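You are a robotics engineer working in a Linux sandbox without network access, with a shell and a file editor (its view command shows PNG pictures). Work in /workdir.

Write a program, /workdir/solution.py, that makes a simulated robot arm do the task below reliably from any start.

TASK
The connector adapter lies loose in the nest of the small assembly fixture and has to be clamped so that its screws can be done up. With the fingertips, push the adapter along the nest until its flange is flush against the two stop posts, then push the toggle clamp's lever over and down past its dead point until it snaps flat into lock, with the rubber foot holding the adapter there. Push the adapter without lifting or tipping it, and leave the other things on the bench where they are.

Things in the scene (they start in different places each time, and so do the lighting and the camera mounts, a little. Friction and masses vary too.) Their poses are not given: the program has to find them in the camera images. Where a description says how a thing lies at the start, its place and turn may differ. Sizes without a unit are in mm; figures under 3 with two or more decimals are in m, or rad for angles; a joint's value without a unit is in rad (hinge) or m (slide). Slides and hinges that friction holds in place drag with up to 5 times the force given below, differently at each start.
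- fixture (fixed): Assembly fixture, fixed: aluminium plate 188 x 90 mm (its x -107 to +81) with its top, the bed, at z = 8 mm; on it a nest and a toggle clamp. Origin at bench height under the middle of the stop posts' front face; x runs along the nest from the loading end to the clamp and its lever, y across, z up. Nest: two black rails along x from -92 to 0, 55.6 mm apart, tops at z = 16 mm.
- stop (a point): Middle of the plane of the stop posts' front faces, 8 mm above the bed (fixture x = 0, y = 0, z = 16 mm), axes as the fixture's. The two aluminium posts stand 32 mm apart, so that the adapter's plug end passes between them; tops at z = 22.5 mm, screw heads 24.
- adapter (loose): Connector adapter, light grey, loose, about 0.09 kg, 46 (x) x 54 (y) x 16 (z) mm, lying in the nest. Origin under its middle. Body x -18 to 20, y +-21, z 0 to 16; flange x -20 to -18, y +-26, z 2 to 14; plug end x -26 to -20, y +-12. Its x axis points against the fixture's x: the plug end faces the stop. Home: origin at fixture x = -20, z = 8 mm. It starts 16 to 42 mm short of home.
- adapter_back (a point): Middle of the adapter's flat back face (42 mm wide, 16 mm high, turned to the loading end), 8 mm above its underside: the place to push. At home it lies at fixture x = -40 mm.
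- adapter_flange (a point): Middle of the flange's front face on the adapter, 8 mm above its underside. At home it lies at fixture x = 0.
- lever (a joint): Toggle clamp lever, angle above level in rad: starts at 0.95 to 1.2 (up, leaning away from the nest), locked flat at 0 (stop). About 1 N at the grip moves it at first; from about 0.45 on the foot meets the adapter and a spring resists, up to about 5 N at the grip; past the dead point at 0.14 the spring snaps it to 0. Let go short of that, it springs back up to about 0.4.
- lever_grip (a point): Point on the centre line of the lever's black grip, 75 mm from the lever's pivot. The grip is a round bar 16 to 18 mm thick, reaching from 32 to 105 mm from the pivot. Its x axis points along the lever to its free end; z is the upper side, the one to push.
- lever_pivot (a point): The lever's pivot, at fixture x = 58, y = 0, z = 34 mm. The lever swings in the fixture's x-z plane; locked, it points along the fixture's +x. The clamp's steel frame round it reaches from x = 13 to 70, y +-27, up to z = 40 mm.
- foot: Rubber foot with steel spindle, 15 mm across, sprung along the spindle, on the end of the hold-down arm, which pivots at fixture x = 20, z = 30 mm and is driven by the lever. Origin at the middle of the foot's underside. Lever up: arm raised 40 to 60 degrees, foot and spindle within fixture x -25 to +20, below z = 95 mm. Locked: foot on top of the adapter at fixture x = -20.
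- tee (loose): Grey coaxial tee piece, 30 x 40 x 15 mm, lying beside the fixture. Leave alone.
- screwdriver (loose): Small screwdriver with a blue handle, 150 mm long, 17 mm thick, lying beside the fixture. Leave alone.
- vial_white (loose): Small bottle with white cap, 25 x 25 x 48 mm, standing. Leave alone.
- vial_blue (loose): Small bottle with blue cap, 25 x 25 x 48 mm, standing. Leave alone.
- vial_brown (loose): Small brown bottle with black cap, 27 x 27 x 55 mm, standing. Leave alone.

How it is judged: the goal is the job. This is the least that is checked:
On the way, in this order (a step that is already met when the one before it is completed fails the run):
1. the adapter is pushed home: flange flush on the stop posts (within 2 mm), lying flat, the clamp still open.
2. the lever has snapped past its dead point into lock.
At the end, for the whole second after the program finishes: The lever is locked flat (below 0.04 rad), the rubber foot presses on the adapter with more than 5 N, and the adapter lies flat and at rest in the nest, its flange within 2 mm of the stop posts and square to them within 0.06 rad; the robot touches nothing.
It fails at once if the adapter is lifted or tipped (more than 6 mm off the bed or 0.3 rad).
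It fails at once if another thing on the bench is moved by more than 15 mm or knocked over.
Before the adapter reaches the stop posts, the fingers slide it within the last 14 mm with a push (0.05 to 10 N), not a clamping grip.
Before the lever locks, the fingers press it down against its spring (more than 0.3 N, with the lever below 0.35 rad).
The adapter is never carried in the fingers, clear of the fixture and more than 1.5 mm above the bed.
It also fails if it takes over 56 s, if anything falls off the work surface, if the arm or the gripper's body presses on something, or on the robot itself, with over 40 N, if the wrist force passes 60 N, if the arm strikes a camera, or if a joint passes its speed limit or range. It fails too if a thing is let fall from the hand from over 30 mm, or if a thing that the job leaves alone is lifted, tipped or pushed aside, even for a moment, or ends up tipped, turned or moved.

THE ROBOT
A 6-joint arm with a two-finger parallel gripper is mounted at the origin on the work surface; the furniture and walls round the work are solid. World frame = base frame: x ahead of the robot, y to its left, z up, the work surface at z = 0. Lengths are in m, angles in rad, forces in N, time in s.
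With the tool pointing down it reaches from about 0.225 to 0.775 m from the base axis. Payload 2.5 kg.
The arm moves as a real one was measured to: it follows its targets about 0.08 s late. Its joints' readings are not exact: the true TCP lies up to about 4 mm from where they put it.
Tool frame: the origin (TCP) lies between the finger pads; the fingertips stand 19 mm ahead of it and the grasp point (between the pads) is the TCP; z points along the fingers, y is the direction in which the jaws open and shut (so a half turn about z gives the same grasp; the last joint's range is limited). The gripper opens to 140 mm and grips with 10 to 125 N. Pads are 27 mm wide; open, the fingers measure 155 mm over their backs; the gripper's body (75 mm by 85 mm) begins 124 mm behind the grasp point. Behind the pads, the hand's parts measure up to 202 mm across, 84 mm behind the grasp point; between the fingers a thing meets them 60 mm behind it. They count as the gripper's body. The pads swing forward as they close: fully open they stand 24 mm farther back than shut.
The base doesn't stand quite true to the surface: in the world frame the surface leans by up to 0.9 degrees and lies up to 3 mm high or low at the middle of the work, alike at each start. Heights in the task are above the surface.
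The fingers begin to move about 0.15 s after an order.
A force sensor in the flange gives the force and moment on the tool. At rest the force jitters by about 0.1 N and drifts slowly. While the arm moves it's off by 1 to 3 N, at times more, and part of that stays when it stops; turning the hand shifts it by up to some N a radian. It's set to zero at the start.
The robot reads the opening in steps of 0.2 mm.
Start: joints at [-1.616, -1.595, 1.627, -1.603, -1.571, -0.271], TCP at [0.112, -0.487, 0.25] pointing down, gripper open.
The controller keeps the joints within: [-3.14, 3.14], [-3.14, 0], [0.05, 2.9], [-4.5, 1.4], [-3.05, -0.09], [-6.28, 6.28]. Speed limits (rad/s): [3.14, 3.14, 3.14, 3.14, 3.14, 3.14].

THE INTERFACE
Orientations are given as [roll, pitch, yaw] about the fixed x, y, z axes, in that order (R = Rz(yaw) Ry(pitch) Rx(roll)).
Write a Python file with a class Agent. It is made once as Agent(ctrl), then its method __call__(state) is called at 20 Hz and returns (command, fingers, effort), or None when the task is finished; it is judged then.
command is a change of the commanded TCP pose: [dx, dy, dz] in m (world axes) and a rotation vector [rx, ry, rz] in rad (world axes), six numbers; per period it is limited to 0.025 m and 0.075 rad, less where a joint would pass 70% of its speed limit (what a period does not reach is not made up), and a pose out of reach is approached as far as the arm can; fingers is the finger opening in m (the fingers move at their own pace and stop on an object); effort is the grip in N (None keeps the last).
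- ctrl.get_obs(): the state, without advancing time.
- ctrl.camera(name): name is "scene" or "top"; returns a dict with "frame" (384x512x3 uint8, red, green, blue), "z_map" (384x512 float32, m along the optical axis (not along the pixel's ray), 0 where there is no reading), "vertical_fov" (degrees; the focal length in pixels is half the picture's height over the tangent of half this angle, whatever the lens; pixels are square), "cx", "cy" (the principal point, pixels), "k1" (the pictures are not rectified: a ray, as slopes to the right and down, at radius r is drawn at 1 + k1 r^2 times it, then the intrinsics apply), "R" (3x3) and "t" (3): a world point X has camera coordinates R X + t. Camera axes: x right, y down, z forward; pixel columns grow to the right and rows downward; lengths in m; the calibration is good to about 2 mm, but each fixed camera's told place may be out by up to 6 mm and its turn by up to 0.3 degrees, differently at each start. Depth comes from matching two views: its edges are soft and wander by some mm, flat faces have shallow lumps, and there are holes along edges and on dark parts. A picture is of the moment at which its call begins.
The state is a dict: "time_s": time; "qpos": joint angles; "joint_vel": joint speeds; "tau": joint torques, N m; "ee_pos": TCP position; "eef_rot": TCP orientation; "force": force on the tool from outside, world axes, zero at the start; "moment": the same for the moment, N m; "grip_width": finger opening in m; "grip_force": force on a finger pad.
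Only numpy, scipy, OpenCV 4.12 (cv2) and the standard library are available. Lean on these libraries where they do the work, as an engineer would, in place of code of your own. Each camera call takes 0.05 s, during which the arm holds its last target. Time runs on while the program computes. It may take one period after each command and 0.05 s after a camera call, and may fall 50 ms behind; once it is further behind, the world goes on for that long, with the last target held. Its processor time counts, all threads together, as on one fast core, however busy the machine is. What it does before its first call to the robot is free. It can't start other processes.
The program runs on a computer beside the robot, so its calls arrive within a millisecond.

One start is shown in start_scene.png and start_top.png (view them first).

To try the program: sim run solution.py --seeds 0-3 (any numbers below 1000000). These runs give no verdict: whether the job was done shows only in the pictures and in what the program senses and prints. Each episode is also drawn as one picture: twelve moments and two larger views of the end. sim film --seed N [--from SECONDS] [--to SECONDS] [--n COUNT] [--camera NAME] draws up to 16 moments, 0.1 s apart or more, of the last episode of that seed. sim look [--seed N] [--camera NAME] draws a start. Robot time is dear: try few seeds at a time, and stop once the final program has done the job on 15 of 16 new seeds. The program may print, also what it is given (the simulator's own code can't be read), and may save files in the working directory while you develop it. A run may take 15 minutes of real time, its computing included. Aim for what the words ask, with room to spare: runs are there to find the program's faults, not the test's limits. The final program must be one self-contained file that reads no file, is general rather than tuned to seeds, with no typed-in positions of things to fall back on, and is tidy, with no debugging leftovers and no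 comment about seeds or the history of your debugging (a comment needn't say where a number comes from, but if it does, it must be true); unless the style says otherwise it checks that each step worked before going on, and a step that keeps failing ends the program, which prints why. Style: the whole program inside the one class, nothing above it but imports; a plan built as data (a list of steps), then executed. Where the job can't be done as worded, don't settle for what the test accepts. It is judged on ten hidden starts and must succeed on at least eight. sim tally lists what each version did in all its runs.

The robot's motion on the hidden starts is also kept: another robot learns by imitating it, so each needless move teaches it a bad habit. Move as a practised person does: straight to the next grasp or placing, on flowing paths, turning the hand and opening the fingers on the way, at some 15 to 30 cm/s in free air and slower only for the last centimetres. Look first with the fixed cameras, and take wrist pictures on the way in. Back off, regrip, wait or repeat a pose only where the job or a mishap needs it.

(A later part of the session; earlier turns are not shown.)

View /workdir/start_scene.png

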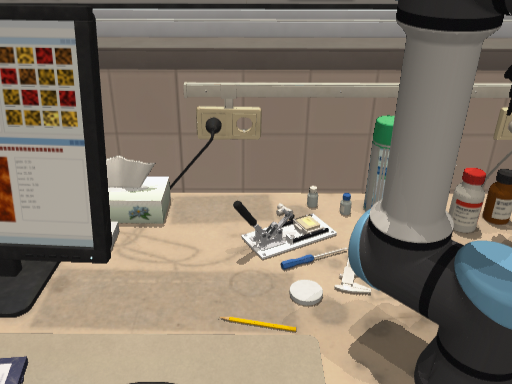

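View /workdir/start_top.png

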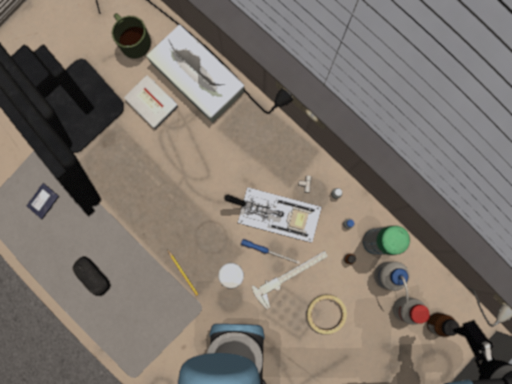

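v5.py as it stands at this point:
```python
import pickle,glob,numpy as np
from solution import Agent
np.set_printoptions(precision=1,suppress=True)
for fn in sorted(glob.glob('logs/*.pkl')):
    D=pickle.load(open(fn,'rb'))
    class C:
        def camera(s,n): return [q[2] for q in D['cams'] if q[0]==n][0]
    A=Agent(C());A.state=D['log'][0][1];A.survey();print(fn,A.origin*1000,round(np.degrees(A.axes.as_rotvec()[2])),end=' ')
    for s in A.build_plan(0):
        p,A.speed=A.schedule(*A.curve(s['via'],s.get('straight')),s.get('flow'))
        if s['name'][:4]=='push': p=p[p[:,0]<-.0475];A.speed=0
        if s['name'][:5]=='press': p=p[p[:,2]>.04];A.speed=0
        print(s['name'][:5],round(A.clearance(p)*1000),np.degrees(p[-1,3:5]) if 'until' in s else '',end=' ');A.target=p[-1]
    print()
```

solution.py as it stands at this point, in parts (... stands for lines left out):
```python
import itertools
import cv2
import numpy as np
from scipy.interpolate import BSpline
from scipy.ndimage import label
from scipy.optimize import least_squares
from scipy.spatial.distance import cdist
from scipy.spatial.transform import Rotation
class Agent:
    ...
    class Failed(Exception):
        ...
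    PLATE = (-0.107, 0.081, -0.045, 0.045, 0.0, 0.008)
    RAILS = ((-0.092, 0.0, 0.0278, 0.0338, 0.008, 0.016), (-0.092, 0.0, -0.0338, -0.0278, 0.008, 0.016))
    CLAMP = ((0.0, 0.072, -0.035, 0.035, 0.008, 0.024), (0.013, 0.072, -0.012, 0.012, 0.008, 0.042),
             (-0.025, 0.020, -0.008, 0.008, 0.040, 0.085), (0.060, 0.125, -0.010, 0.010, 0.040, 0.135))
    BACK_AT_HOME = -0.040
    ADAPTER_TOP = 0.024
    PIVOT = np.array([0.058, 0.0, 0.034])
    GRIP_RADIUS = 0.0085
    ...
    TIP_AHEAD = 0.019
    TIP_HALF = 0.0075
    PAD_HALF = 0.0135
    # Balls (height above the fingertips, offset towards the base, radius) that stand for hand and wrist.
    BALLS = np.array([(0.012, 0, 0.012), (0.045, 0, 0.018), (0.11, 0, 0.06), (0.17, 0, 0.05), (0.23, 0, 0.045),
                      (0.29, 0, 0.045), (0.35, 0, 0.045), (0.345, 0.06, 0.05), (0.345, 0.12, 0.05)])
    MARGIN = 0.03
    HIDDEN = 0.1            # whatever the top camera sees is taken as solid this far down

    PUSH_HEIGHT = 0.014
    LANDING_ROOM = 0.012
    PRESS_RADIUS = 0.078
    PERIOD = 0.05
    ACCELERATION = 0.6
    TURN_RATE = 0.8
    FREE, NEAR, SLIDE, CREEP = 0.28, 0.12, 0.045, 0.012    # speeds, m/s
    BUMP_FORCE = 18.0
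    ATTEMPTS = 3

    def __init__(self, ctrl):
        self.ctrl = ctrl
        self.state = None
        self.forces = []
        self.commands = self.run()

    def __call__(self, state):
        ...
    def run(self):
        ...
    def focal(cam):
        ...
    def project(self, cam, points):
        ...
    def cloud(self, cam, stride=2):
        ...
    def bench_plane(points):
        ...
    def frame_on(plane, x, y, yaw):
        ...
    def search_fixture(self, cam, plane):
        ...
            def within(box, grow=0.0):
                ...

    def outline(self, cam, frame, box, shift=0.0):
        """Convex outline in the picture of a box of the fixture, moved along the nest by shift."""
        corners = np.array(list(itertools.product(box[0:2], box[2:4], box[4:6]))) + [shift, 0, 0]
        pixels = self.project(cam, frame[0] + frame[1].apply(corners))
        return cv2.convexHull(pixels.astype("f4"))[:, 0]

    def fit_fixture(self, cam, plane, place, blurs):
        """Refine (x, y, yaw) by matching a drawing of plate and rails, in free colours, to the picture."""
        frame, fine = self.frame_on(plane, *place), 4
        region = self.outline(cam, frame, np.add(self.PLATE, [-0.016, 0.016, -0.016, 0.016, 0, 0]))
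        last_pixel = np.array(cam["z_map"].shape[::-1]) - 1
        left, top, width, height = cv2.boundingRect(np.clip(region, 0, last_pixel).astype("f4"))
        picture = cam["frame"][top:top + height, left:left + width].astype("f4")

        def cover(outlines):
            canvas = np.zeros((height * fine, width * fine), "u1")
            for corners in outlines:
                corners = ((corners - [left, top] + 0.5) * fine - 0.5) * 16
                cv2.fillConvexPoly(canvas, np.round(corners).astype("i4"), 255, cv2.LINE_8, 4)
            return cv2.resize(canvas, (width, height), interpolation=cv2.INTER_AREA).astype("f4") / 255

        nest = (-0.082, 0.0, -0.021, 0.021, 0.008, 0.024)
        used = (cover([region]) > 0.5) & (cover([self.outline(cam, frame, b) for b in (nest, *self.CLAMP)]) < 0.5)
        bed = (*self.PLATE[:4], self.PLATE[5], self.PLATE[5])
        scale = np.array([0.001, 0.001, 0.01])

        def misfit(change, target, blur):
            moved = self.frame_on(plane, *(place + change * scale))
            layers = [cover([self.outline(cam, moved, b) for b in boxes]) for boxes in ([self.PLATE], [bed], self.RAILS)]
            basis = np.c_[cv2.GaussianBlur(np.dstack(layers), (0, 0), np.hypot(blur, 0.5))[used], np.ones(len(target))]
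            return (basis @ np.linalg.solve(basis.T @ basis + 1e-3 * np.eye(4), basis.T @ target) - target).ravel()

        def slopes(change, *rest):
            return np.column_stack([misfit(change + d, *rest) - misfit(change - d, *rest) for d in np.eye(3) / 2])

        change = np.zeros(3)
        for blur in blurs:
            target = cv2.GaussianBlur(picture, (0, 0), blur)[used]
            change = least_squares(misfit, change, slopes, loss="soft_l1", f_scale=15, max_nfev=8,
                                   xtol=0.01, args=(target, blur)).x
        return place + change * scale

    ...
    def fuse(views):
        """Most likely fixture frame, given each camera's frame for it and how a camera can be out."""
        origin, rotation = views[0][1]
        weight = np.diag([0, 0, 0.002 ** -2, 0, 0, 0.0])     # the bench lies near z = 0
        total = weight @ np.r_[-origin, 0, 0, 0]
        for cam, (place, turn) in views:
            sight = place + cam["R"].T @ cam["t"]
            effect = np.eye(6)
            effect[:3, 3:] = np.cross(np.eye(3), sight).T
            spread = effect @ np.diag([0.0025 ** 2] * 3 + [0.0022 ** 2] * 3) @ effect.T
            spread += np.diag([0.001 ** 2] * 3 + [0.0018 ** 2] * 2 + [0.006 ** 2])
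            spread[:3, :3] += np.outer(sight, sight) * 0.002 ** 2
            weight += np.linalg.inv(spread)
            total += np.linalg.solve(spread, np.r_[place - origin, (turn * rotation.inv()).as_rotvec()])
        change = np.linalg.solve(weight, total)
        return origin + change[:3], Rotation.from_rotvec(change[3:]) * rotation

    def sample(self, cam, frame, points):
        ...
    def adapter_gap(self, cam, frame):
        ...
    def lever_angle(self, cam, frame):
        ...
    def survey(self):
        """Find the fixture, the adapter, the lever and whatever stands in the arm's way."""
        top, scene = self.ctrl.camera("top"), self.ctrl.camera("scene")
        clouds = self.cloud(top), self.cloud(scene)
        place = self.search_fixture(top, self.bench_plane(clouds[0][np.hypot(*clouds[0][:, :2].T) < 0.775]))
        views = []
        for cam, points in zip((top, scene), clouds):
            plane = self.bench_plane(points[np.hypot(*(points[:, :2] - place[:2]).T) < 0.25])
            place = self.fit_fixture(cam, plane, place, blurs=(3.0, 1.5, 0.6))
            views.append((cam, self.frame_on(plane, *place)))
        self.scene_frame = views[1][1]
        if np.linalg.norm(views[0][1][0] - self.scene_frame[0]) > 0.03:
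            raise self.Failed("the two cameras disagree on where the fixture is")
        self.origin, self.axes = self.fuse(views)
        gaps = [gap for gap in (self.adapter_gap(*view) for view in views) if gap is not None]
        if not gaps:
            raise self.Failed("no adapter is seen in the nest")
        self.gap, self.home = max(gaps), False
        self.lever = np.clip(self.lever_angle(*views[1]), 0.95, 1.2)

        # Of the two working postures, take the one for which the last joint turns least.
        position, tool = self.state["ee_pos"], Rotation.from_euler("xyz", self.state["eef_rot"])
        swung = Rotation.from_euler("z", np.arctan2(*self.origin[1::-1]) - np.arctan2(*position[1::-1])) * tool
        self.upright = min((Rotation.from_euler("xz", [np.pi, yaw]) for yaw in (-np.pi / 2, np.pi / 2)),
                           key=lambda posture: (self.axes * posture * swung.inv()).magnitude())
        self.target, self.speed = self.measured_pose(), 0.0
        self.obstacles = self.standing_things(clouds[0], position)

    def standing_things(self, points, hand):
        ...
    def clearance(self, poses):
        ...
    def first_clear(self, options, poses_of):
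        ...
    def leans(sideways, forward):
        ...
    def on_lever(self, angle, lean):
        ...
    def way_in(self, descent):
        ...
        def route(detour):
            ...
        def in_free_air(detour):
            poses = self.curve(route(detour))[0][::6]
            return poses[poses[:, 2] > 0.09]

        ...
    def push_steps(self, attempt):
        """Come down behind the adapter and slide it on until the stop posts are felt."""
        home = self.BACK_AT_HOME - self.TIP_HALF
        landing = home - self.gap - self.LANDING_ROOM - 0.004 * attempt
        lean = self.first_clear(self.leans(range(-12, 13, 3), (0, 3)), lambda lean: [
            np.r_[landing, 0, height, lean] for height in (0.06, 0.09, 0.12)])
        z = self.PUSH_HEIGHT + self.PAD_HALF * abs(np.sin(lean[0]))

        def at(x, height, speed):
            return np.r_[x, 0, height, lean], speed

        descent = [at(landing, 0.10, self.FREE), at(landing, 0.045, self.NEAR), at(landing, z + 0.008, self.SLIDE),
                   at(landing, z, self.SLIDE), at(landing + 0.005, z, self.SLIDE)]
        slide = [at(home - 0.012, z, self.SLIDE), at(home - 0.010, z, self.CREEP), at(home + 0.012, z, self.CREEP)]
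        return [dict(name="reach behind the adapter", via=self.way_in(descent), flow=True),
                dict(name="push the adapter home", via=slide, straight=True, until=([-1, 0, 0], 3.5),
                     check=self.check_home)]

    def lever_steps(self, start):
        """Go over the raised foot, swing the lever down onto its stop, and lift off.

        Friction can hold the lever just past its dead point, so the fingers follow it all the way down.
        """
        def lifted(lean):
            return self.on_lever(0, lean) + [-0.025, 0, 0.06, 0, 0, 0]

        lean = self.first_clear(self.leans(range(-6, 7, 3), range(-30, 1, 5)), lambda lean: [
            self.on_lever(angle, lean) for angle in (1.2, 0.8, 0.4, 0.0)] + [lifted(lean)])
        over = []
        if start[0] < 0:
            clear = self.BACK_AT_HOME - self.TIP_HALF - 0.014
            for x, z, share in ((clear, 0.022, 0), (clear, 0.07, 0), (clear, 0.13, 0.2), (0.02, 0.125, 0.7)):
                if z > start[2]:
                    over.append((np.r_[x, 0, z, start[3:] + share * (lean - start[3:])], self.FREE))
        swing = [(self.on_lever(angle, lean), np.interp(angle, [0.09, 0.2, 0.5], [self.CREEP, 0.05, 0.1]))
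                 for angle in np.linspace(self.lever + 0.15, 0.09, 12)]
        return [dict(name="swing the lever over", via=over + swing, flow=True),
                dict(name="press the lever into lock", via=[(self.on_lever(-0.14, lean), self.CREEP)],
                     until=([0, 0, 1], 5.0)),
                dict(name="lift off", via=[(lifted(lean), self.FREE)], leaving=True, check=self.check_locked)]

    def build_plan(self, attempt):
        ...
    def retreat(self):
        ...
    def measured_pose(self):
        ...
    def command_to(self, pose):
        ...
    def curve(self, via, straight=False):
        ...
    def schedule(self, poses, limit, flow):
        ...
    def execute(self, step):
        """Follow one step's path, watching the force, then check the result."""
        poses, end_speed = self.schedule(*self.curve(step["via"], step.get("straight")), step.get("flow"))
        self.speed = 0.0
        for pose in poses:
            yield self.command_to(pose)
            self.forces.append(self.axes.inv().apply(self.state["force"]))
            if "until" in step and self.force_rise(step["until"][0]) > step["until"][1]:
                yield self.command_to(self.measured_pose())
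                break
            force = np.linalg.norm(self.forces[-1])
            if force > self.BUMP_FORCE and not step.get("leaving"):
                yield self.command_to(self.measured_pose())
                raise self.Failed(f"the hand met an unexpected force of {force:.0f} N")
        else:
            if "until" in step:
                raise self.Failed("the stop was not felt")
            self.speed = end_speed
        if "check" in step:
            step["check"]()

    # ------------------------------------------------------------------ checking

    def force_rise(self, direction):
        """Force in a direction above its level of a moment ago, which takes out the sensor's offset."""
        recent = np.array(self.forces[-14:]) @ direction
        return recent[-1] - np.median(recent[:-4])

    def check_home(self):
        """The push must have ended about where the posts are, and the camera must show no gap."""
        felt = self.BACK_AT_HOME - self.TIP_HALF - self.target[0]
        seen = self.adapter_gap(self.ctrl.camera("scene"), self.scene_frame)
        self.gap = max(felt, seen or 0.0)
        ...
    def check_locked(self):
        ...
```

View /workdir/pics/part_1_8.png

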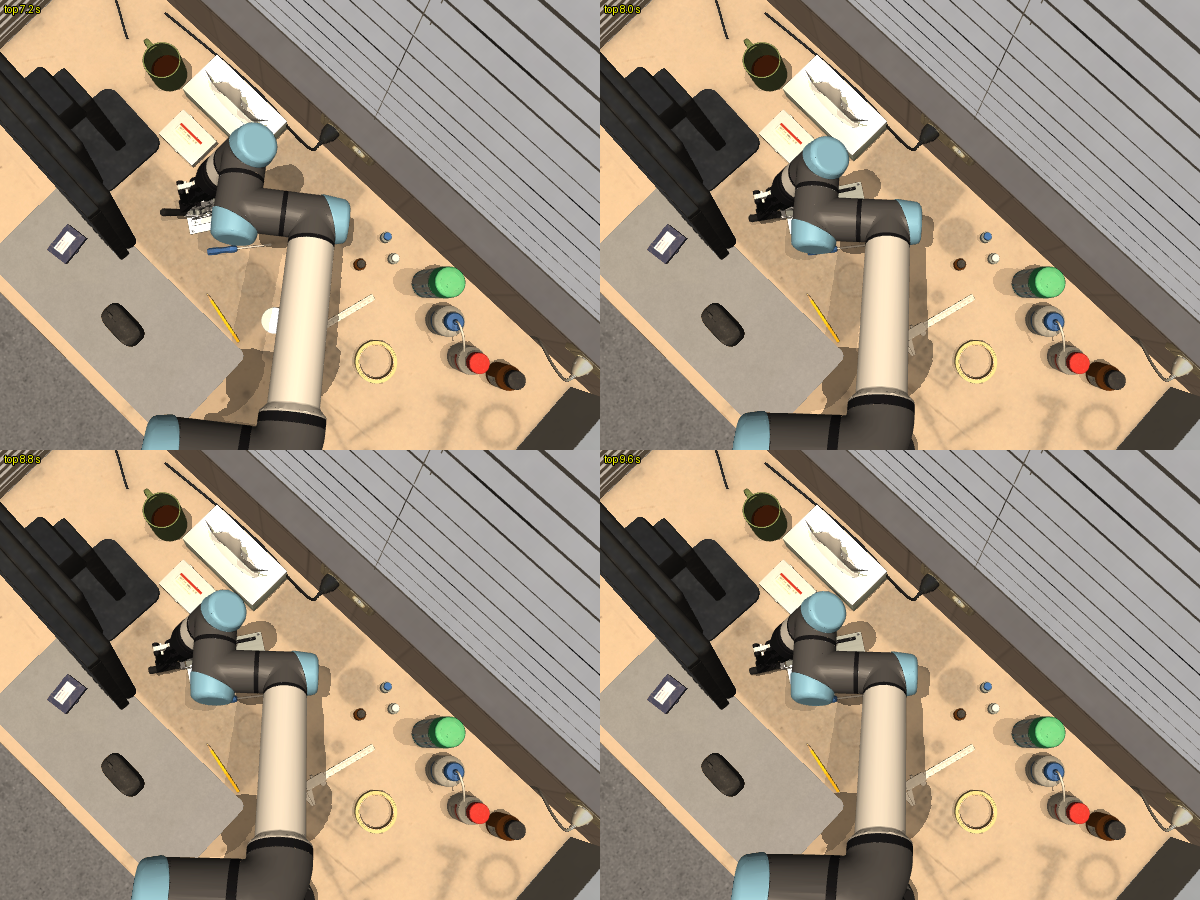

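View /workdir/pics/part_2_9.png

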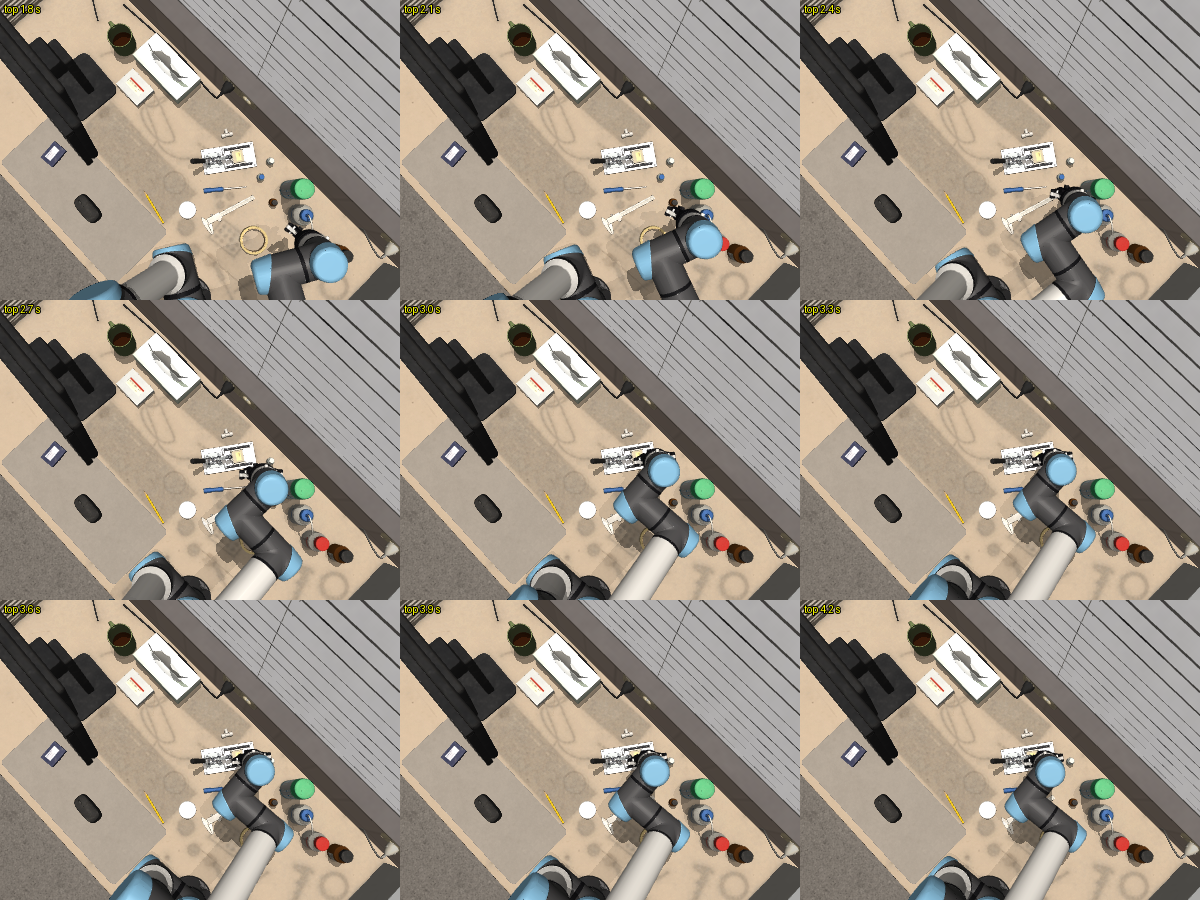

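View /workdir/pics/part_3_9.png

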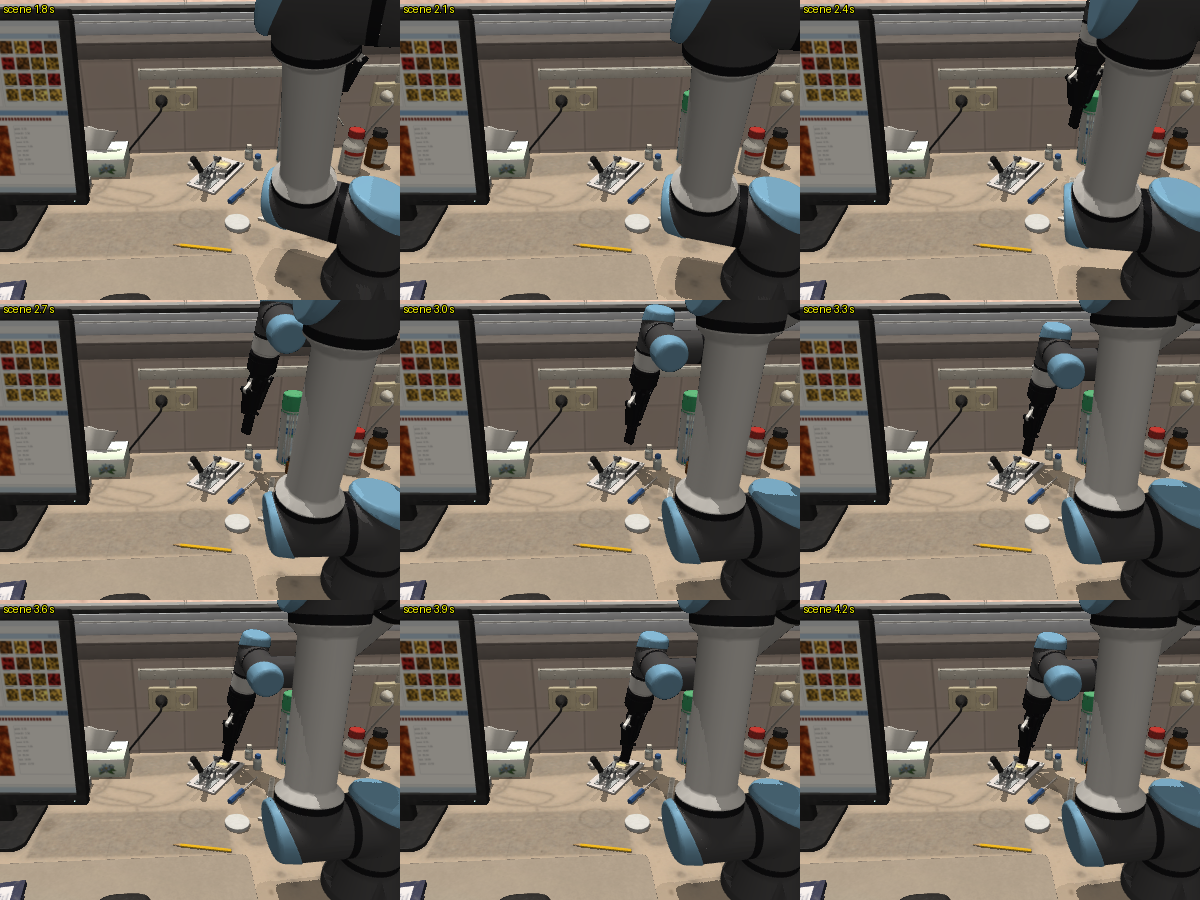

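```bash
cd /workdir; python3 - <<'E'
s=open('solution.py').read()
def R(a,b):
    global s
    assert a in s,a
    s=s.replace(a,b)
R('''            poses = self.curve(route(detour))[0][::6]
''','''            poses = self.curve(route(detour))[0][::6] - [0, 0, self.HEADROOM, 0, 0, 0]
''')
R('''    HIDDEN = 0.1 ''','''    HEADROOM = 0.03         # extra on the way in, for thin parts that the depth picture may miss
    HIDDEN = 0.1 ''')
R("    BUMP_FORCE = 18.0","    BUMP_FORCE = 12.0")
R('''            if "until" in step and self.force_rise(step["until"][0]) > step["until"][1]:
                yield self.command_to(self.measured_pose())
                break
            force = np.linalg.norm(self.forces[-1])
            if force > self.BUMP_FORCE and not step.get("leaving"):
                yield self.command_to(self.measured_pose())
                raise self.Failed(f"the hand met an unexpected force of {force:.0f} N")
''','''            rise = self.force_rise()
            if "until" in step and rise @ step["until"][0] > step["until"][1]:
                yield self.command_to(self.measured_pose())
                break
            if np.linalg.norm(rise) > self.BUMP_FORCE and not step.get("leaving"):
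                yield self.command_to(self.measured_pose())
                raise self.Failed(f"the hand met an unexpected force of {np.linalg.norm(rise):.0f} N")
''')
R('''    def force_rise(self, direction):
        """Force in a direction above its level of a moment ago, which takes out the sensor's offset."""
        recent = np.array(self.forces[-14:]) @ direction
        return recent[-1] - np.median(recent[:-4])
''','''    def force_rise(self):
        """The force above its level of a moment ago, which takes out the sensor's wandering offset."""
        return self.forces[-1] - np.median(self.forces[-14:-4], axis=0)
''')
R("self.forces = []","self.forces = [np.zeros(3)] * 4")
R("np.diag([0, 0, 0.002 ** -2, 0, 0, 0.0])","np.diag([0, 0, 0.003 ** -2, 0, 0, 0.0])")
R("self.on_lever(-0.14, lean)","self.on_lever(-0.19, lean)")
R("range(-30, 1, 5)","range(-40, 1, 5)")
R("range(-12, 13, 3), (0, 3)","range(-15, 16, 3), (0, 3)")
R("def fit_fixture(self, cam, plane, place, blurs):","def fit_fixture(self, cam, plane, place):")
R("for blur in blurs:","for blur in (3.0, 1.5, 0.6):")
R(", blurs=(3.0, 1.5, 0.6))",")")
open('solution.py','w').write(s)
E
python3 v5.py; awk 'length>120' solution.py; cat solution.py
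```

```text
logs/474_-83.pkl [473.7 -82.5  -3. ] 70 reach 45  push  47 [0. 0.] swing 79  press 127 [0. 0.] lift  127  
logs/481_-13.pkl [480.5 -12.8  -1. ] 80 reach 52  push  64 [0. 0.] swing 80  press 79 [0. 0.] lift  80  
logs/482_-116.pkl [ 481.8 -115.5   -0.3] 100 reach 42  push  43 [-15.   3.] swing 53  press 181 [0. 0.] lift  171  
logs/504_-105.pkl [ 504.3 -105.    -1.1] 75 reach 39  push  54 [-3.  3.] swing 48  press 115 [0. 0.] lift  115  
logs/534_34.pkl [533.6  34.2  -4. ] 107 reach 52  push  56 [0. 0.] swing 46  press 46 [0. 0.] lift  46  
logs/538_103.pkl [538.4 103.   -0.1] 84 reach 62  push  106 [0. 0.] swing 32  press 35 [  3. -10.] lift  33  
logs/565_131.pkl [565.4 130.9  -1.5] 101 reach 56  push  65 [0. 0.] swing 31  press 31 [  3. -30.] lift  32  
logs/579_-34.pkl [578.8 -34.4  -2.3] 78 reach 43  push  55 [-9.  3.] swing 55  press 72 [0. 0.] lift  73  
            layers = [cover([self.outline(cam, moved, b) for b in boxes]) for boxes in ([self.PLATE], [bed], self.RAILS)]
        return np.r_[self.axes.inv().apply(tip - self.origin), (self.axes.inv() * tool * self.upright.inv()).as_rotvec()]
import itertools

import cv2
import numpy as np
from scipy.interpolate import BSpline
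from scipy.ndimage import label
from scipy.optimize import least_squares
from scipy.spatial.distance import cdist
from scipy.spatial.transform import Rotation


class Agent:
    """Pushes the adapter home and locks the toggle clamp, both with the shut fingertips.

    A plan (a list of steps) is built from the two fixed cameras and then executed.
    Lengths are in m. A hand pose is [x, y, z, rx, ry, rz] in the fixture's frame: the middle
    of the fingertips, and the rotation vector away from the upright working posture.
    """

    class Failed(Exception):
        """A step did not achieve its aim."""

    # Fixture and adapter; a box is (x0, x1, y0, y1, z0, z1).
    PLATE = (-0.107, 0.081, -0.045, 0.045, 0.0, 0.008)
    RAILS = ((-0.092, 0.0, 0.0278, 0.0338, 0.008, 0.016), (-0.092, 0.0, -0.0338, -0.0278, 0.008, 0.016))
    CLAMP = ((0.0, 0.072, -0.035, 0.035, 0.008, 0.024), (0.013, 0.072, -0.012, 0.012, 0.008, 0.042),
             (-0.025, 0.020, -0.008, 0.008, 0.040, 0.085), (0.060, 0.125, -0.010, 0.010, 0.040, 0.135))
    BACK_AT_HOME = -0.040
    ADAPTER_TOP = 0.024
    PIVOT = np.array([0.058, 0.0, 0.034])
    GRIP_RADIUS = 0.0085

    # The shut hand: its jaws lie along the nest, so the pads' full width lies across adapter and lever.
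    TIP_AHEAD = 0.019
    TIP_HALF = 0.0075
    PAD_HALF = 0.0135
    # Balls (height above the fingertips, offset towards the base, radius) that stand for hand and wrist.
    BALLS = np.array([(0.012, 0, 0.012), (0.045, 0, 0.018), (0.11, 0, 0.06), (0.17, 0, 0.05), (0.23, 0, 0.045),
                      (0.29, 0, 0.045), (0.35, 0, 0.045), (0.345, 0.06, 0.05), (0.345, 0.12, 0.05)])
    MARGIN = 0.03
    HEADROOM = 0.03         # extra on the way in, for thin parts that the depth picture may miss
    HIDDEN = 0.1            # whatever the top camera sees is taken as solid this far down

    PUSH_HEIGHT = 0.014
    LANDING_ROOM = 0.012
    PRESS_RADIUS = 0.078
    PERIOD = 0.05
    ACCELERATION = 0.6
    TURN_RATE = 0.8
    FREE, NEAR, SLIDE, CREEP = 0.28, 0.12, 0.045, 0.012    # speeds, m/s
    BUMP_FORCE = 12.0
    ATTEMPTS = 3

    def __init__(self, ctrl):
        self.ctrl = ctrl
        self.state = None
        self.forces = [np.zeros(3)] * 4
        self.commands = self.run()

    def __call__(self, state):
        self.state = state
        command = next(self.commands, None)
        return None if command is None else (command, 0.0, 20.0)

    def run(self):
        """Look, then execute the plan; after a failed step, plan what is left and try again."""
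        try:
            self.survey()
        except self.Failed as failure:
            print(f"Giving up: {failure}")
            return
        for attempt in range(self.ATTEMPTS):
            try:
                for step in self.build_plan(attempt):
                    yield from self.execute(step)
                print("Done: the adapter is home and the clamp is locked.")
                return
            except self.Failed as failure:
                print(f"Step '{step['name']}' failed: {failure}")
                yield from self.execute(self.retreat())
        print(f"Giving up after {self.ATTEMPTS} attempts.")

    # ------------------------------------------------------------------ seeing

    @staticmethod
    def focal(cam):
        return cam["z_map"].shape[0] / 2 / np.tan(np.radians(cam["vertical_fov"]) / 2)

    def project(self, cam, points):
        """Pixel positions of world points."""
        local = points @ cam["R"].T + cam["t"]
        ray = local[..., :2] / local[..., 2:]
        ray = ray * (1 + cam["k1"] * (ray ** 2).sum(-1, keepdims=True))
        return ray * self.focal(cam) + [cam["cx"], cam["cy"]]

    def cloud(self, cam, stride=2):
        """World points of the depth picture."""
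        v, u = np.nonzero(cam["z_map"][::stride, ::stride])
        v, u = v * stride, u * stride
        ray = drawn = np.c_[u - cam["cx"], v - cam["cy"]] / self.focal(cam)
        for _ in range(6):
            ray = drawn / (1 + cam["k1"] * (ray ** 2).sum(1, keepdims=True))
        return (np.c_[ray, np.ones(len(ray))] * cam["z_map"][v, u, None] - cam["t"]) @ cam["R"]

    @staticmethod
    def bench_plane(points):
        """(a, b, c) of the bench, z = a x + b y + c, among the given points."""
        points = points[np.abs(points[:, 2]) < 0.03]
        basis = np.c_[points[:, :2], np.ones(len(points))]
        inside = np.ones(len(points), bool)
        for band in (0.012, 0.008, 0.005, 0.004, 0.004, 0.004):
            plane = np.linalg.lstsq(basis[inside], points[inside, 2], rcond=None)[0]
            inside = np.abs(basis @ plane - points[:, 2]) < band
        return plane

    @staticmethod
    def frame_on(plane, x, y, yaw):
        """Origin and rotation of a frame that stands on a plane."""
        rotation = Rotation.from_rotvec([plane[1], -plane[0], 0]) * Rotation.from_rotvec([0, 0, yaw])
        return np.array([x, y, plane @ [x, y, 1]]), rotation

    def search_fixture(self, cam, plane):
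        """Rough (x, y, yaw) of the fixture: a bright plate with two black rails, in a plan view."""
        cell, half = 0.004, 32
        grid = np.stack(np.meshgrid(np.arange(0.1, 0.85, cell), np.arange(-0.55, 0.55, cell), indexing="ij"), -1)
        pixels = self.project(cam, np.dstack([grid, grid @ plane[:2] + plane[2] + 0.012]))
        view = cv2.remap(cam["frame"][..., 2].astype("f4"), pixels.astype("f4"), None, cv2.INTER_LINEAR,
                         borderMode=cv2.BORDER_REFLECT)
        view = cv2.GaussianBlur(view, (0, 0), 0.6)
        u, v = np.mgrid[-half:half + 1, -half:half + 1] * cell
        found = []
        for yaw in np.radians(np.arange(0, 360, 6)):
            x, y = u * np.cos(yaw) + v * np.sin(yaw), v * np.cos(yaw) - u * np.sin(yaw)

            def within(box, grow=0.0):
                return (x > box[0] - grow) & (x < box[1] + grow) & (y > box[2] - grow) & (y < box[3] + grow)

            shades = np.where(within(self.PLATE), 1.0, 0.55)
            shades[within(self.RAILS[0], 0.001) | within(self.RAILS[1], 0.001)] = 0.0
            shades[(x > 0) & (np.abs(y) < 0.01)] = 0.3
            score = cv2.matchTemplate(view, cv2.GaussianBlur(shades.astype("f4"), (0, 0), 0.6),
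                                      cv2.TM_CCOEFF_NORMED, mask=within(self.PLATE, 0.01).astype("f4"))
            score = np.nan_to_num(score, posinf=0, neginf=0)
            i, j = np.unravel_index(score.argmax(), score.shape)
            found.append((score[i, j], *grid[i + half, j + half], yaw))
        score, *place = max(found)
        if score < 0.5:
            raise self.Failed(f"the fixture is not in sight (best match {score:.2f})")
        return np.array(place)

    def outline(self, cam, frame, box, shift=0.0):
        """Convex outline in the picture of a box of the fixture, moved along the nest by shift."""
        corners = np.array(list(itertools.product(box[0:2], box[2:4], box[4:6]))) + [shift, 0, 0]
        pixels = self.project(cam, frame[0] + frame[1].apply(corners))
        return cv2.convexHull(pixels.astype("f4"))[:, 0]

    def fit_fixture(self, cam, plane, place):
        """Refine (x, y, yaw) by matching a drawing of plate and rails, in free colours, to the picture."""
        frame, fine = self.frame_on(plane, *place), 4
        region = self.outline(cam, frame, np.add(self.PLATE, [-0.016, 0.016, -0.016, 0.016, 0, 0]))
        last_pixel = np.array(cam["z_map"].shape[::-1]) - 1
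        left, top, width, height = cv2.boundingRect(np.clip(region, 0, last_pixel).astype("f4"))
        picture = cam["frame"][top:top + height, left:left + width].astype("f4")

        def cover(outlines):
            canvas = np.zeros((height * fine, width * fine), "u1")
            for corners in outlines:
                corners = ((corners - [left, top] + 0.5) * fine - 0.5) * 16
                cv2.fillConvexPoly(canvas, np.round(corners).astype("i4"), 255, cv2.LINE_8, 4)
            return cv2.resize(canvas, (width, height), interpolation=cv2.INTER_AREA).astype("f4") / 255

        nest = (-0.082, 0.0, -0.021, 0.021, 0.008, 0.024)
        used = (cover([region]) > 0.5) & (cover([self.outline(cam, frame, b) for b in (nest, *self.CLAMP)]) < 0.5)
        bed = (*self.PLATE[:4], self.PLATE[5], self.PLATE[5])
        scale = np.array([0.001, 0.001, 0.01])

        def misfit(change, target, blur):
            moved = self.frame_on(plane, *(place + change * scale))
            layers = [cover([self.outline(cam, moved, b) for b in boxes]) for boxes in ([self.PLATE], [bed], self.RAILS)]
            basis = np.c_[cv2.GaussianBlur(np.dstack(layers), (0, 0), np.hypot(blur, 0.5))[used], np.ones(len(target))]
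            return (basis @ np.linalg.solve(basis.T @ basis + 1e-3 * np.eye(4), basis.T @ target) - target).ravel()

        def slopes(change, *rest):
            return np.column_stack([misfit(change + d, *rest) - misfit(change - d, *rest) for d in np.eye(3) / 2])

        change = np.zeros(3)
        for blur in (3.0, 1.5, 0.6):
            target = cv2.GaussianBlur(picture, (0, 0), blur)[used]
            change = least_squares(misfit, change, slopes, loss="soft_l1", f_scale=15, max_nfev=8,
                                   xtol=0.01, args=(target, blur)).x
        return place + change * scale

    @staticmethod
    def fuse(views):
        """Most likely fixture frame, given each camera's frame for it and how a camera can be out."""
        origin, rotation = views[0][1]
        weight = np.diag([0, 0, 0.003 ** -2, 0, 0, 0.0])     # the bench lies near z = 0
        total = weight @ np.r_[-origin, 0, 0, 0]
        for cam, (place, turn) in views:
            sight = place + cam["R"].T @ cam["t"]
            effect = np.eye(6)
            effect[:3, 3:] = np.cross(np.eye(3), sight).T
            spread = effect @ np.diag([0.0025 ** 2] * 3 + [0.0022 ** 2] * 3) @ effect.T
            spread += np.diag([0.001 ** 2] * 3 + [0.0018 ** 2] * 2 + [0.006 ** 2])
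            spread[:3, :3] += np.outer(sight, sight) * 0.002 ** 2
            weight += np.linalg.inv(spread)
            total += np.linalg.solve(spread, np.r_[place - origin, (turn * rotation.inv()).as_rotvec()])
        change = np.linalg.solve(weight, total)
        return origin + change[:3], Rotation.from_rotvec(change[3:]) * rotation

    def sample(self, cam, frame, points):
        """Colours seen at points of the fixture's frame (an array rows x columns x 3)."""
        pixels = self.project(cam, frame[0] + points @ frame[1].as_matrix().T)
        return cv2.remap(cam["frame"], pixels.astype("f4"), None, cv2.INTER_LINEAR).astype(float)

    def adapter_gap(self, cam, frame):
        """How far the adapter is short of home, or None if it is not seen.

        Its top is warmer in colour than the bed, which marks its back edge. Black parts don't count.
        """
        x = np.arange(-0.092, -0.005, 0.00025)
        points = np.stack(np.broadcast_arrays(x[:, None], np.linspace(-0.017, 0.017, 18), self.ADAPTER_TOP), -1)
        red, green, blue = np.moveaxis(self.sample(cam, frame, points), -1, 0)
        warmth = (red - blue) / (green + 30)
        bed = np.percentile(warmth[green >= np.median(green)], 5)
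        warmth = np.percentile((warmth - bed) * np.clip((green - 55) / 25, 0, 1), 60, axis=1)
        middle = np.where(x > -0.075, warmth, -1).argmax()
        behind = np.nonzero(warmth[:middle] < 0.09)[0]
        if not len(behind) or warmth[middle] < 0.12:
            return None
        return self.BACK_AT_HOME - x[behind[-1]]

    def lever_angle(self, cam, frame):
        """The lever angle at which the line of its black grip looks darkest."""
        angles = np.arange(-0.2, 1.45, 0.01)
        along = np.c_[np.cos(angles), 0 * angles, np.sin(angles)]
        points = self.PIVOT + along[:, None] * np.linspace(0.045, 0.1, 12)[:, None]
        shade = self.sample(cam, frame, points).mean((1, 2))
        runs, _ = label(shade < shade.min() + 0.25 * np.ptp(shade))
        return angles[runs == runs[shade.argmin()]].mean()

    def survey(self):
        """Find the fixture, the adapter, the lever and whatever stands in the arm's way."""
        top, scene = self.ctrl.camera("top"), self.ctrl.camera("scene")
        clouds = self.cloud(top), self.cloud(scene)
        place = self.search_fixture(top, self.bench_plane(clouds[0][np.hypot(*clouds[0][:, :2].T) < 0.775]))
        views = []
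        for cam, points in zip((top, scene), clouds):
            plane = self.bench_plane(points[np.hypot(*(points[:, :2] - place[:2]).T) < 0.25])
            place = self.fit_fixture(cam, plane, place)
            views.append((cam, self.frame_on(plane, *place)))
        self.scene_frame = views[1][1]
        if np.linalg.norm(views[0][1][0] - self.scene_frame[0]) > 0.03:
            raise self.Failed("the two cameras disagree on where the fixture is")
        self.origin, self.axes = self.fuse(views)
        gaps = [gap for gap in (self.adapter_gap(*view) for view in views) if gap is not None]
        if not gaps:
            raise self.Failed("no adapter is seen in the nest")
        self.gap, self.home = max(gaps), False
        self.lever = np.clip(self.lever_angle(*views[1]), 0.95, 1.2)

        # Of the two working postures, take the one for which the last joint turns least.
        position, tool = self.state["ee_pos"], Rotation.from_euler("xyz", self.state["eef_rot"])
        swung = Rotation.from_euler("z", np.arctan2(*self.origin[1::-1]) - np.arctan2(*position[1::-1])) * tool
        self.upright = min((Rotation.from_euler("xz", [np.pi, yaw]) for yaw in (-np.pi / 2, np.pi / 2)),
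                           key=lambda posture: (self.axes * posture * swung.inv()).magnitude())
        self.target, self.speed = self.measured_pose(), 0.0
        self.obstacles = self.standing_things(clouds[0], position)

    def standing_things(self, points, hand):
        """Tops of everything that stands on or round the bench, other than the robot and the fixture."""
        local = self.axes.inv().apply(points - self.origin)
        robot = (np.hypot(*points[:, :2].T) < 0.26) | ((np.hypot(*(points - hand)[:, :2].T) < 0.15)
                                                        & (points[:, 2] > hand[2] - 0.08))
        fixture = (np.abs(local[:, 1]) < 0.04) & (local[:, 0] > -0.09) & (local[:, 0] < 0.15) & (local[:, 2] < 0.16)
        local = local[~robot & ~fixture & (local[:, 2] > 0.03) & (np.hypot(*points[:, :2].T) < 0.85)]
        local = local[np.argsort(-local[:, 2])]
        return local[np.unique(np.round(local / [0.008, 0.008, 0.04]), axis=0, return_index=True)[1]]

    # ------------------------------------------------------------------ planning

    def clearance(self, poses):
        """Least distance of hand and wrist, over the poses, from the columns under the obstacles' tops."""
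        up = Rotation.from_rotvec(poses[:, 3:]).apply([0, 0, 1.0])
        inward = (self.axes.inv().apply(-self.origin) - poses[:, :3]) * [1, 1, 0]
        inward /= np.linalg.norm(inward, axis=1, keepdims=True)
        centres = poses[:, None, :3] + up[:, None] * self.BALLS[:, :1] + inward[:, None] * self.BALLS[:, 1:2]
        centres, radii = centres.reshape(-1, 3), np.tile(self.BALLS[:, 2], len(poses))
        tops = self.obstacles[cdist(self.obstacles[:, :2], poses[:, :2]).min(1) < 0.25]
        above = centres[:, 2:] - tops[:, 2]
        squared = cdist(centres[:, :2], tops[:, :2], "sqeuclidean") + (above - np.clip(above, -self.HIDDEN, 0)) ** 2
        return (np.sqrt(squared.min(1, initial=1.0)) - radii).min()

    def first_clear(self, options, poses_of):
        """The first option whose poses keep the margin, or else the one that comes nearest to it."""
        rated = []
        for option in options:
            rated.append(self.clearance(np.array(poses_of(option))))
            if rated[-1] >= self.MARGIN:
                return option
        return options[int(np.argmax(np.round(rated, 3)))]

    @staticmethod
    def leans(sideways, forward):
        """Rotation vectors for all pairs of leans (degrees), the most upright first."""
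        return sorted((np.radians([side, ahead, 0]) for side in sideways for ahead in forward), key=np.linalg.norm)

    def on_lever(self, angle, lean):
        """Hand pose in which the fingertips touch the upper side of the grip at this lever angle."""
        along, upper = np.array([np.cos(angle), 0, np.sin(angle)]), np.array([-np.sin(angle), 0, np.cos(angle)])
        standoff = self.GRIP_RADIUS + self.TIP_HALF * abs(np.sin(angle + lean[1]))
        return np.r_[self.PIVOT + self.PRESS_RADIUS * along + standoff * upper, lean]

    def way_in(self, descent):
        """Via points from afar to a descent, raised and bowed towards the base only as far as needed."""
        def route(detour):
            points = []
            for share in (0.3, 0.75):
                pose = self.target + share * (descent[0][0] - self.target)
                inward = self.axes.inv().apply(-self.origin)[:2] - pose[:2]
                pose[:3] += np.r_[detour[1] * inward / np.linalg.norm(inward), detour[0]]
                points.append((pose, self.FREE))
            return points + descent

        def in_free_air(detour):
            poses = self.curve(route(detour))[0][::6] - [0, 0, self.HEADROOM, 0, 0, 0]
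            return poses[poses[:, 2] > 0.09]

        if np.linalg.norm((descent[0][0] - self.target)[:2]) < 0.1:
            return descent
        detours = sorted(itertools.product((0.03, 0.06, 0.1, 0.14), (0.0, 0.03, 0.06)), key=np.linalg.norm)
        return route(self.first_clear(detours, in_free_air))

    def push_steps(self, attempt):
        """Come down behind the adapter and slide it on until the stop posts are felt."""
        home = self.BACK_AT_HOME - self.TIP_HALF
        landing = home - self.gap - self.LANDING_ROOM - 0.004 * attempt
        lean = self.first_clear(self.leans(range(-15, 16, 3), (0, 3)), lambda lean: [
            np.r_[landing, 0, height, lean] for height in (0.06, 0.09, 0.12)])
        z = self.PUSH_HEIGHT + self.PAD_HALF * abs(np.sin(lean[0]))

        def at(x, height, speed):
            return np.r_[x, 0, height, lean], speed

        descent = [at(landing, 0.10, self.FREE), at(landing, 0.045, self.NEAR), at(landing, z + 0.008, self.SLIDE),
                   at(landing, z, self.SLIDE), at(landing + 0.005, z, self.SLIDE)]
        slide = [at(home - 0.012, z, self.SLIDE), at(home - 0.010, z, self.CREEP), at(home + 0.012, z, self.CREEP)]
        return [dict(name="reach behind the adapter", via=self.way_in(descent), flow=True),
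                dict(name="push the adapter home", via=slide, straight=True, until=([-1, 0, 0], 3.5),
                     check=self.check_home)]

    def lever_steps(self, start):
        """Go over the raised foot, swing the lever down onto its stop, and lift off.

        Friction can hold the lever just past its dead point, so the fingers follow it all the way down.
        """
        def lifted(lean):
            return self.on_lever(0, lean) + [-0.025, 0, 0.06, 0, 0, 0]

        lean = self.first_clear(self.leans(range(-6, 7, 3), range(-40, 1, 5)), lambda lean: [
            self.on_lever(angle, lean) for angle in (1.2, 0.8, 0.4, 0.0)] + [lifted(lean)])
        over = []
        if start[0] < 0:
            clear = self.BACK_AT_HOME - self.TIP_HALF - 0.014
            for x, z, share in ((clear, 0.022, 0), (clear, 0.07, 0), (clear, 0.13, 0.2), (0.02, 0.125, 0.7)):
                if z > start[2]:
                    over.append((np.r_[x, 0, z, start[3:] + share * (lean - start[3:])], self.FREE))
        swing = [(self.on_lever(angle, lean), np.interp(angle, [0.09, 0.2, 0.5], [self.CREEP, 0.05, 0.1]))
                 for angle in np.linspace(self.lever + 0.15, 0.09, 12)]
        return [dict(name="swing the lever over", via=over + swing, flow=True),
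                dict(name="press the lever into lock", via=[(self.on_lever(-0.19, lean), self.CREEP)],
                     until=([0, 0, 1], 5.0)),
                dict(name="lift off", via=[(lifted(lean), self.FREE)], leaving=True, check=self.check_locked)]

    def build_plan(self, attempt):
        """The steps still to be done.

        via: (pose, speed) points that shape the path; straight: join them by lines; flow: do not stop
        at the end; until: stop when the force in this direction rises by so many N; leaving: the step
        begins in contact; check: what must hold afterwards.
        """
        if self.home:
            return self.lever_steps(self.target)
        push = self.push_steps(attempt)
        return push + self.lever_steps(push[-1]["via"][-1][0])

    def retreat(self):
        """The step that frees the fingers after a failure."""
        pose = self.target + [-0.006, 0, max(0.11 - self.target[2], 0.01), 0, 0, 0]
        return dict(name="back out", via=[(pose, self.NEAR)], leaving=True)

    # ------------------------------------------------------------------ moving

    def measured_pose(self):
        tool = Rotation.from_euler("xyz", self.state["eef_rot"])
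        tip = self.state["ee_pos"] + tool.apply([0, 0, self.TIP_AHEAD])
        return np.r_[self.axes.inv().apply(tip - self.origin), (self.axes.inv() * tool * self.upright.inv()).as_rotvec()]

    def command_to(self, pose):
        """The change of the commanded TCP pose that makes this hand pose the target."""
        old, new = (self.axes * Rotation.from_rotvec(p[3:]) * self.upright for p in (self.target, pose))
        ahead = [0, 0, self.TIP_AHEAD]
        shift = self.axes.apply(pose[:3] - self.target[:3]) - new.apply(ahead) + old.apply(ahead)
        self.target = pose
        return np.r_[shift, (new * old.inv()).as_rotvec()]

    def curve(self, via, straight=False):
        """Poses and speed limits along a B-spline from the present target, shaped by the via points."""
        points = np.array([np.r_[self.target, via[0][1]]] + [np.r_[pose, speed] for pose, speed in via])
        degree = 1 if straight else min(3, len(via))
        knots = np.r_[np.zeros(degree), np.linspace(0, 1, len(points) - degree + 1), np.ones(degree)]
        dense = BSpline(knots, points, degree)(np.linspace(0, 1, 400))
        return dense[:, :6], dense[:, 6]

    def schedule(self, poses, limit, flow):
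        """One pose per period, within the limits on speed, turning and acceleration."""
        change = np.diff(poses, axis=0)
        length = np.linalg.norm(change[:, :3], axis=1) + 1e-9
        bend = np.linalg.norm(np.gradient(change[:, :3] / length[:, None], axis=0), axis=1) / length
        turn = np.linalg.norm(change[:, 3:], axis=1) / length
        allowed = np.minimum(np.sqrt(self.ACCELERATION / (bend + 1e-6)), self.TURN_RATE / (turn + 1e-6))
        squared = np.minimum(limit, np.r_[self.speed, allowed[1:], limit[-1] if flow else 0.0]) ** 2
        gain = 2 * self.ACCELERATION * np.r_[0, np.cumsum(length)]
        squared = np.minimum.accumulate(squared - gain) + gain
        speed = np.sqrt(np.maximum(np.minimum.accumulate((squared + gain)[::-1])[::-1] - gain, 0))
        time = np.r_[0, np.cumsum(2 * length / (speed[1:] + speed[:-1] + 1e-6))]
        ticks = np.linspace(0, time[-1], int(np.ceil(time[-1] / self.PERIOD)) + 1)[1:]
        return np.column_stack([np.interp(ticks, time, column) for column in poses.T]), speed[-1]

    def execute(self, step):
        """Follow one step's path, watching the force, then check the result."""
        poses, end_speed = self.schedule(*self.curve(step["via"], step.get("straight")), step.get("flow"))
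        self.speed = 0.0
        for pose in poses:
            yield self.command_to(pose)
            self.forces.append(self.axes.inv().apply(self.state["force"]))
            rise = self.force_rise()
            if "until" in step and rise @ step["until"][0] > step["until"][1]:
                yield self.command_to(self.measured_pose())
                break
            if np.linalg.norm(rise) > self.BUMP_FORCE and not step.get("leaving"):
                yield self.command_to(self.measured_pose())
                raise self.Failed(f"the hand met an unexpected force of {np.linalg.norm(rise):.0f} N")
        else:
            if "until" in step:
                raise self.Failed("the stop was not felt")
            self.speed = end_speed
        if "check" in step:
            step["check"]()

    # ------------------------------------------------------------------ checking

    def force_rise(self):
        """The force above its level of a moment ago, which takes out the sensor's wandering offset."""
        return self.forces[-1] - np.median(self.forces[-14:-4], axis=0)

    def check_home(self):
        """The push must have ended about where the posts are, and the camera must show no gap."""
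        felt = self.BACK_AT_HOME - self.TIP_HALF - self.target[0]
        seen = self.adapter_gap(self.ctrl.camera("scene"), self.scene_frame)
        self.gap = max(felt, seen or 0.0)
        if felt > 0.012 or (seen or 0.0) > 0.006:
            raise self.Failed(f"the adapter stopped about {1000 * self.gap:.0f} mm short of the posts")
        self.home = True

    def check_locked(self):
        """The camera must show the lever flat."""
        angle = self.lever_angle(self.ctrl.camera("scene"), self.scene_frame)
        if angle > 0.055:
            self.lever = max(angle, 0.5)
            raise self.Failed(f"the lever is still {angle:.2f} rad up")
```

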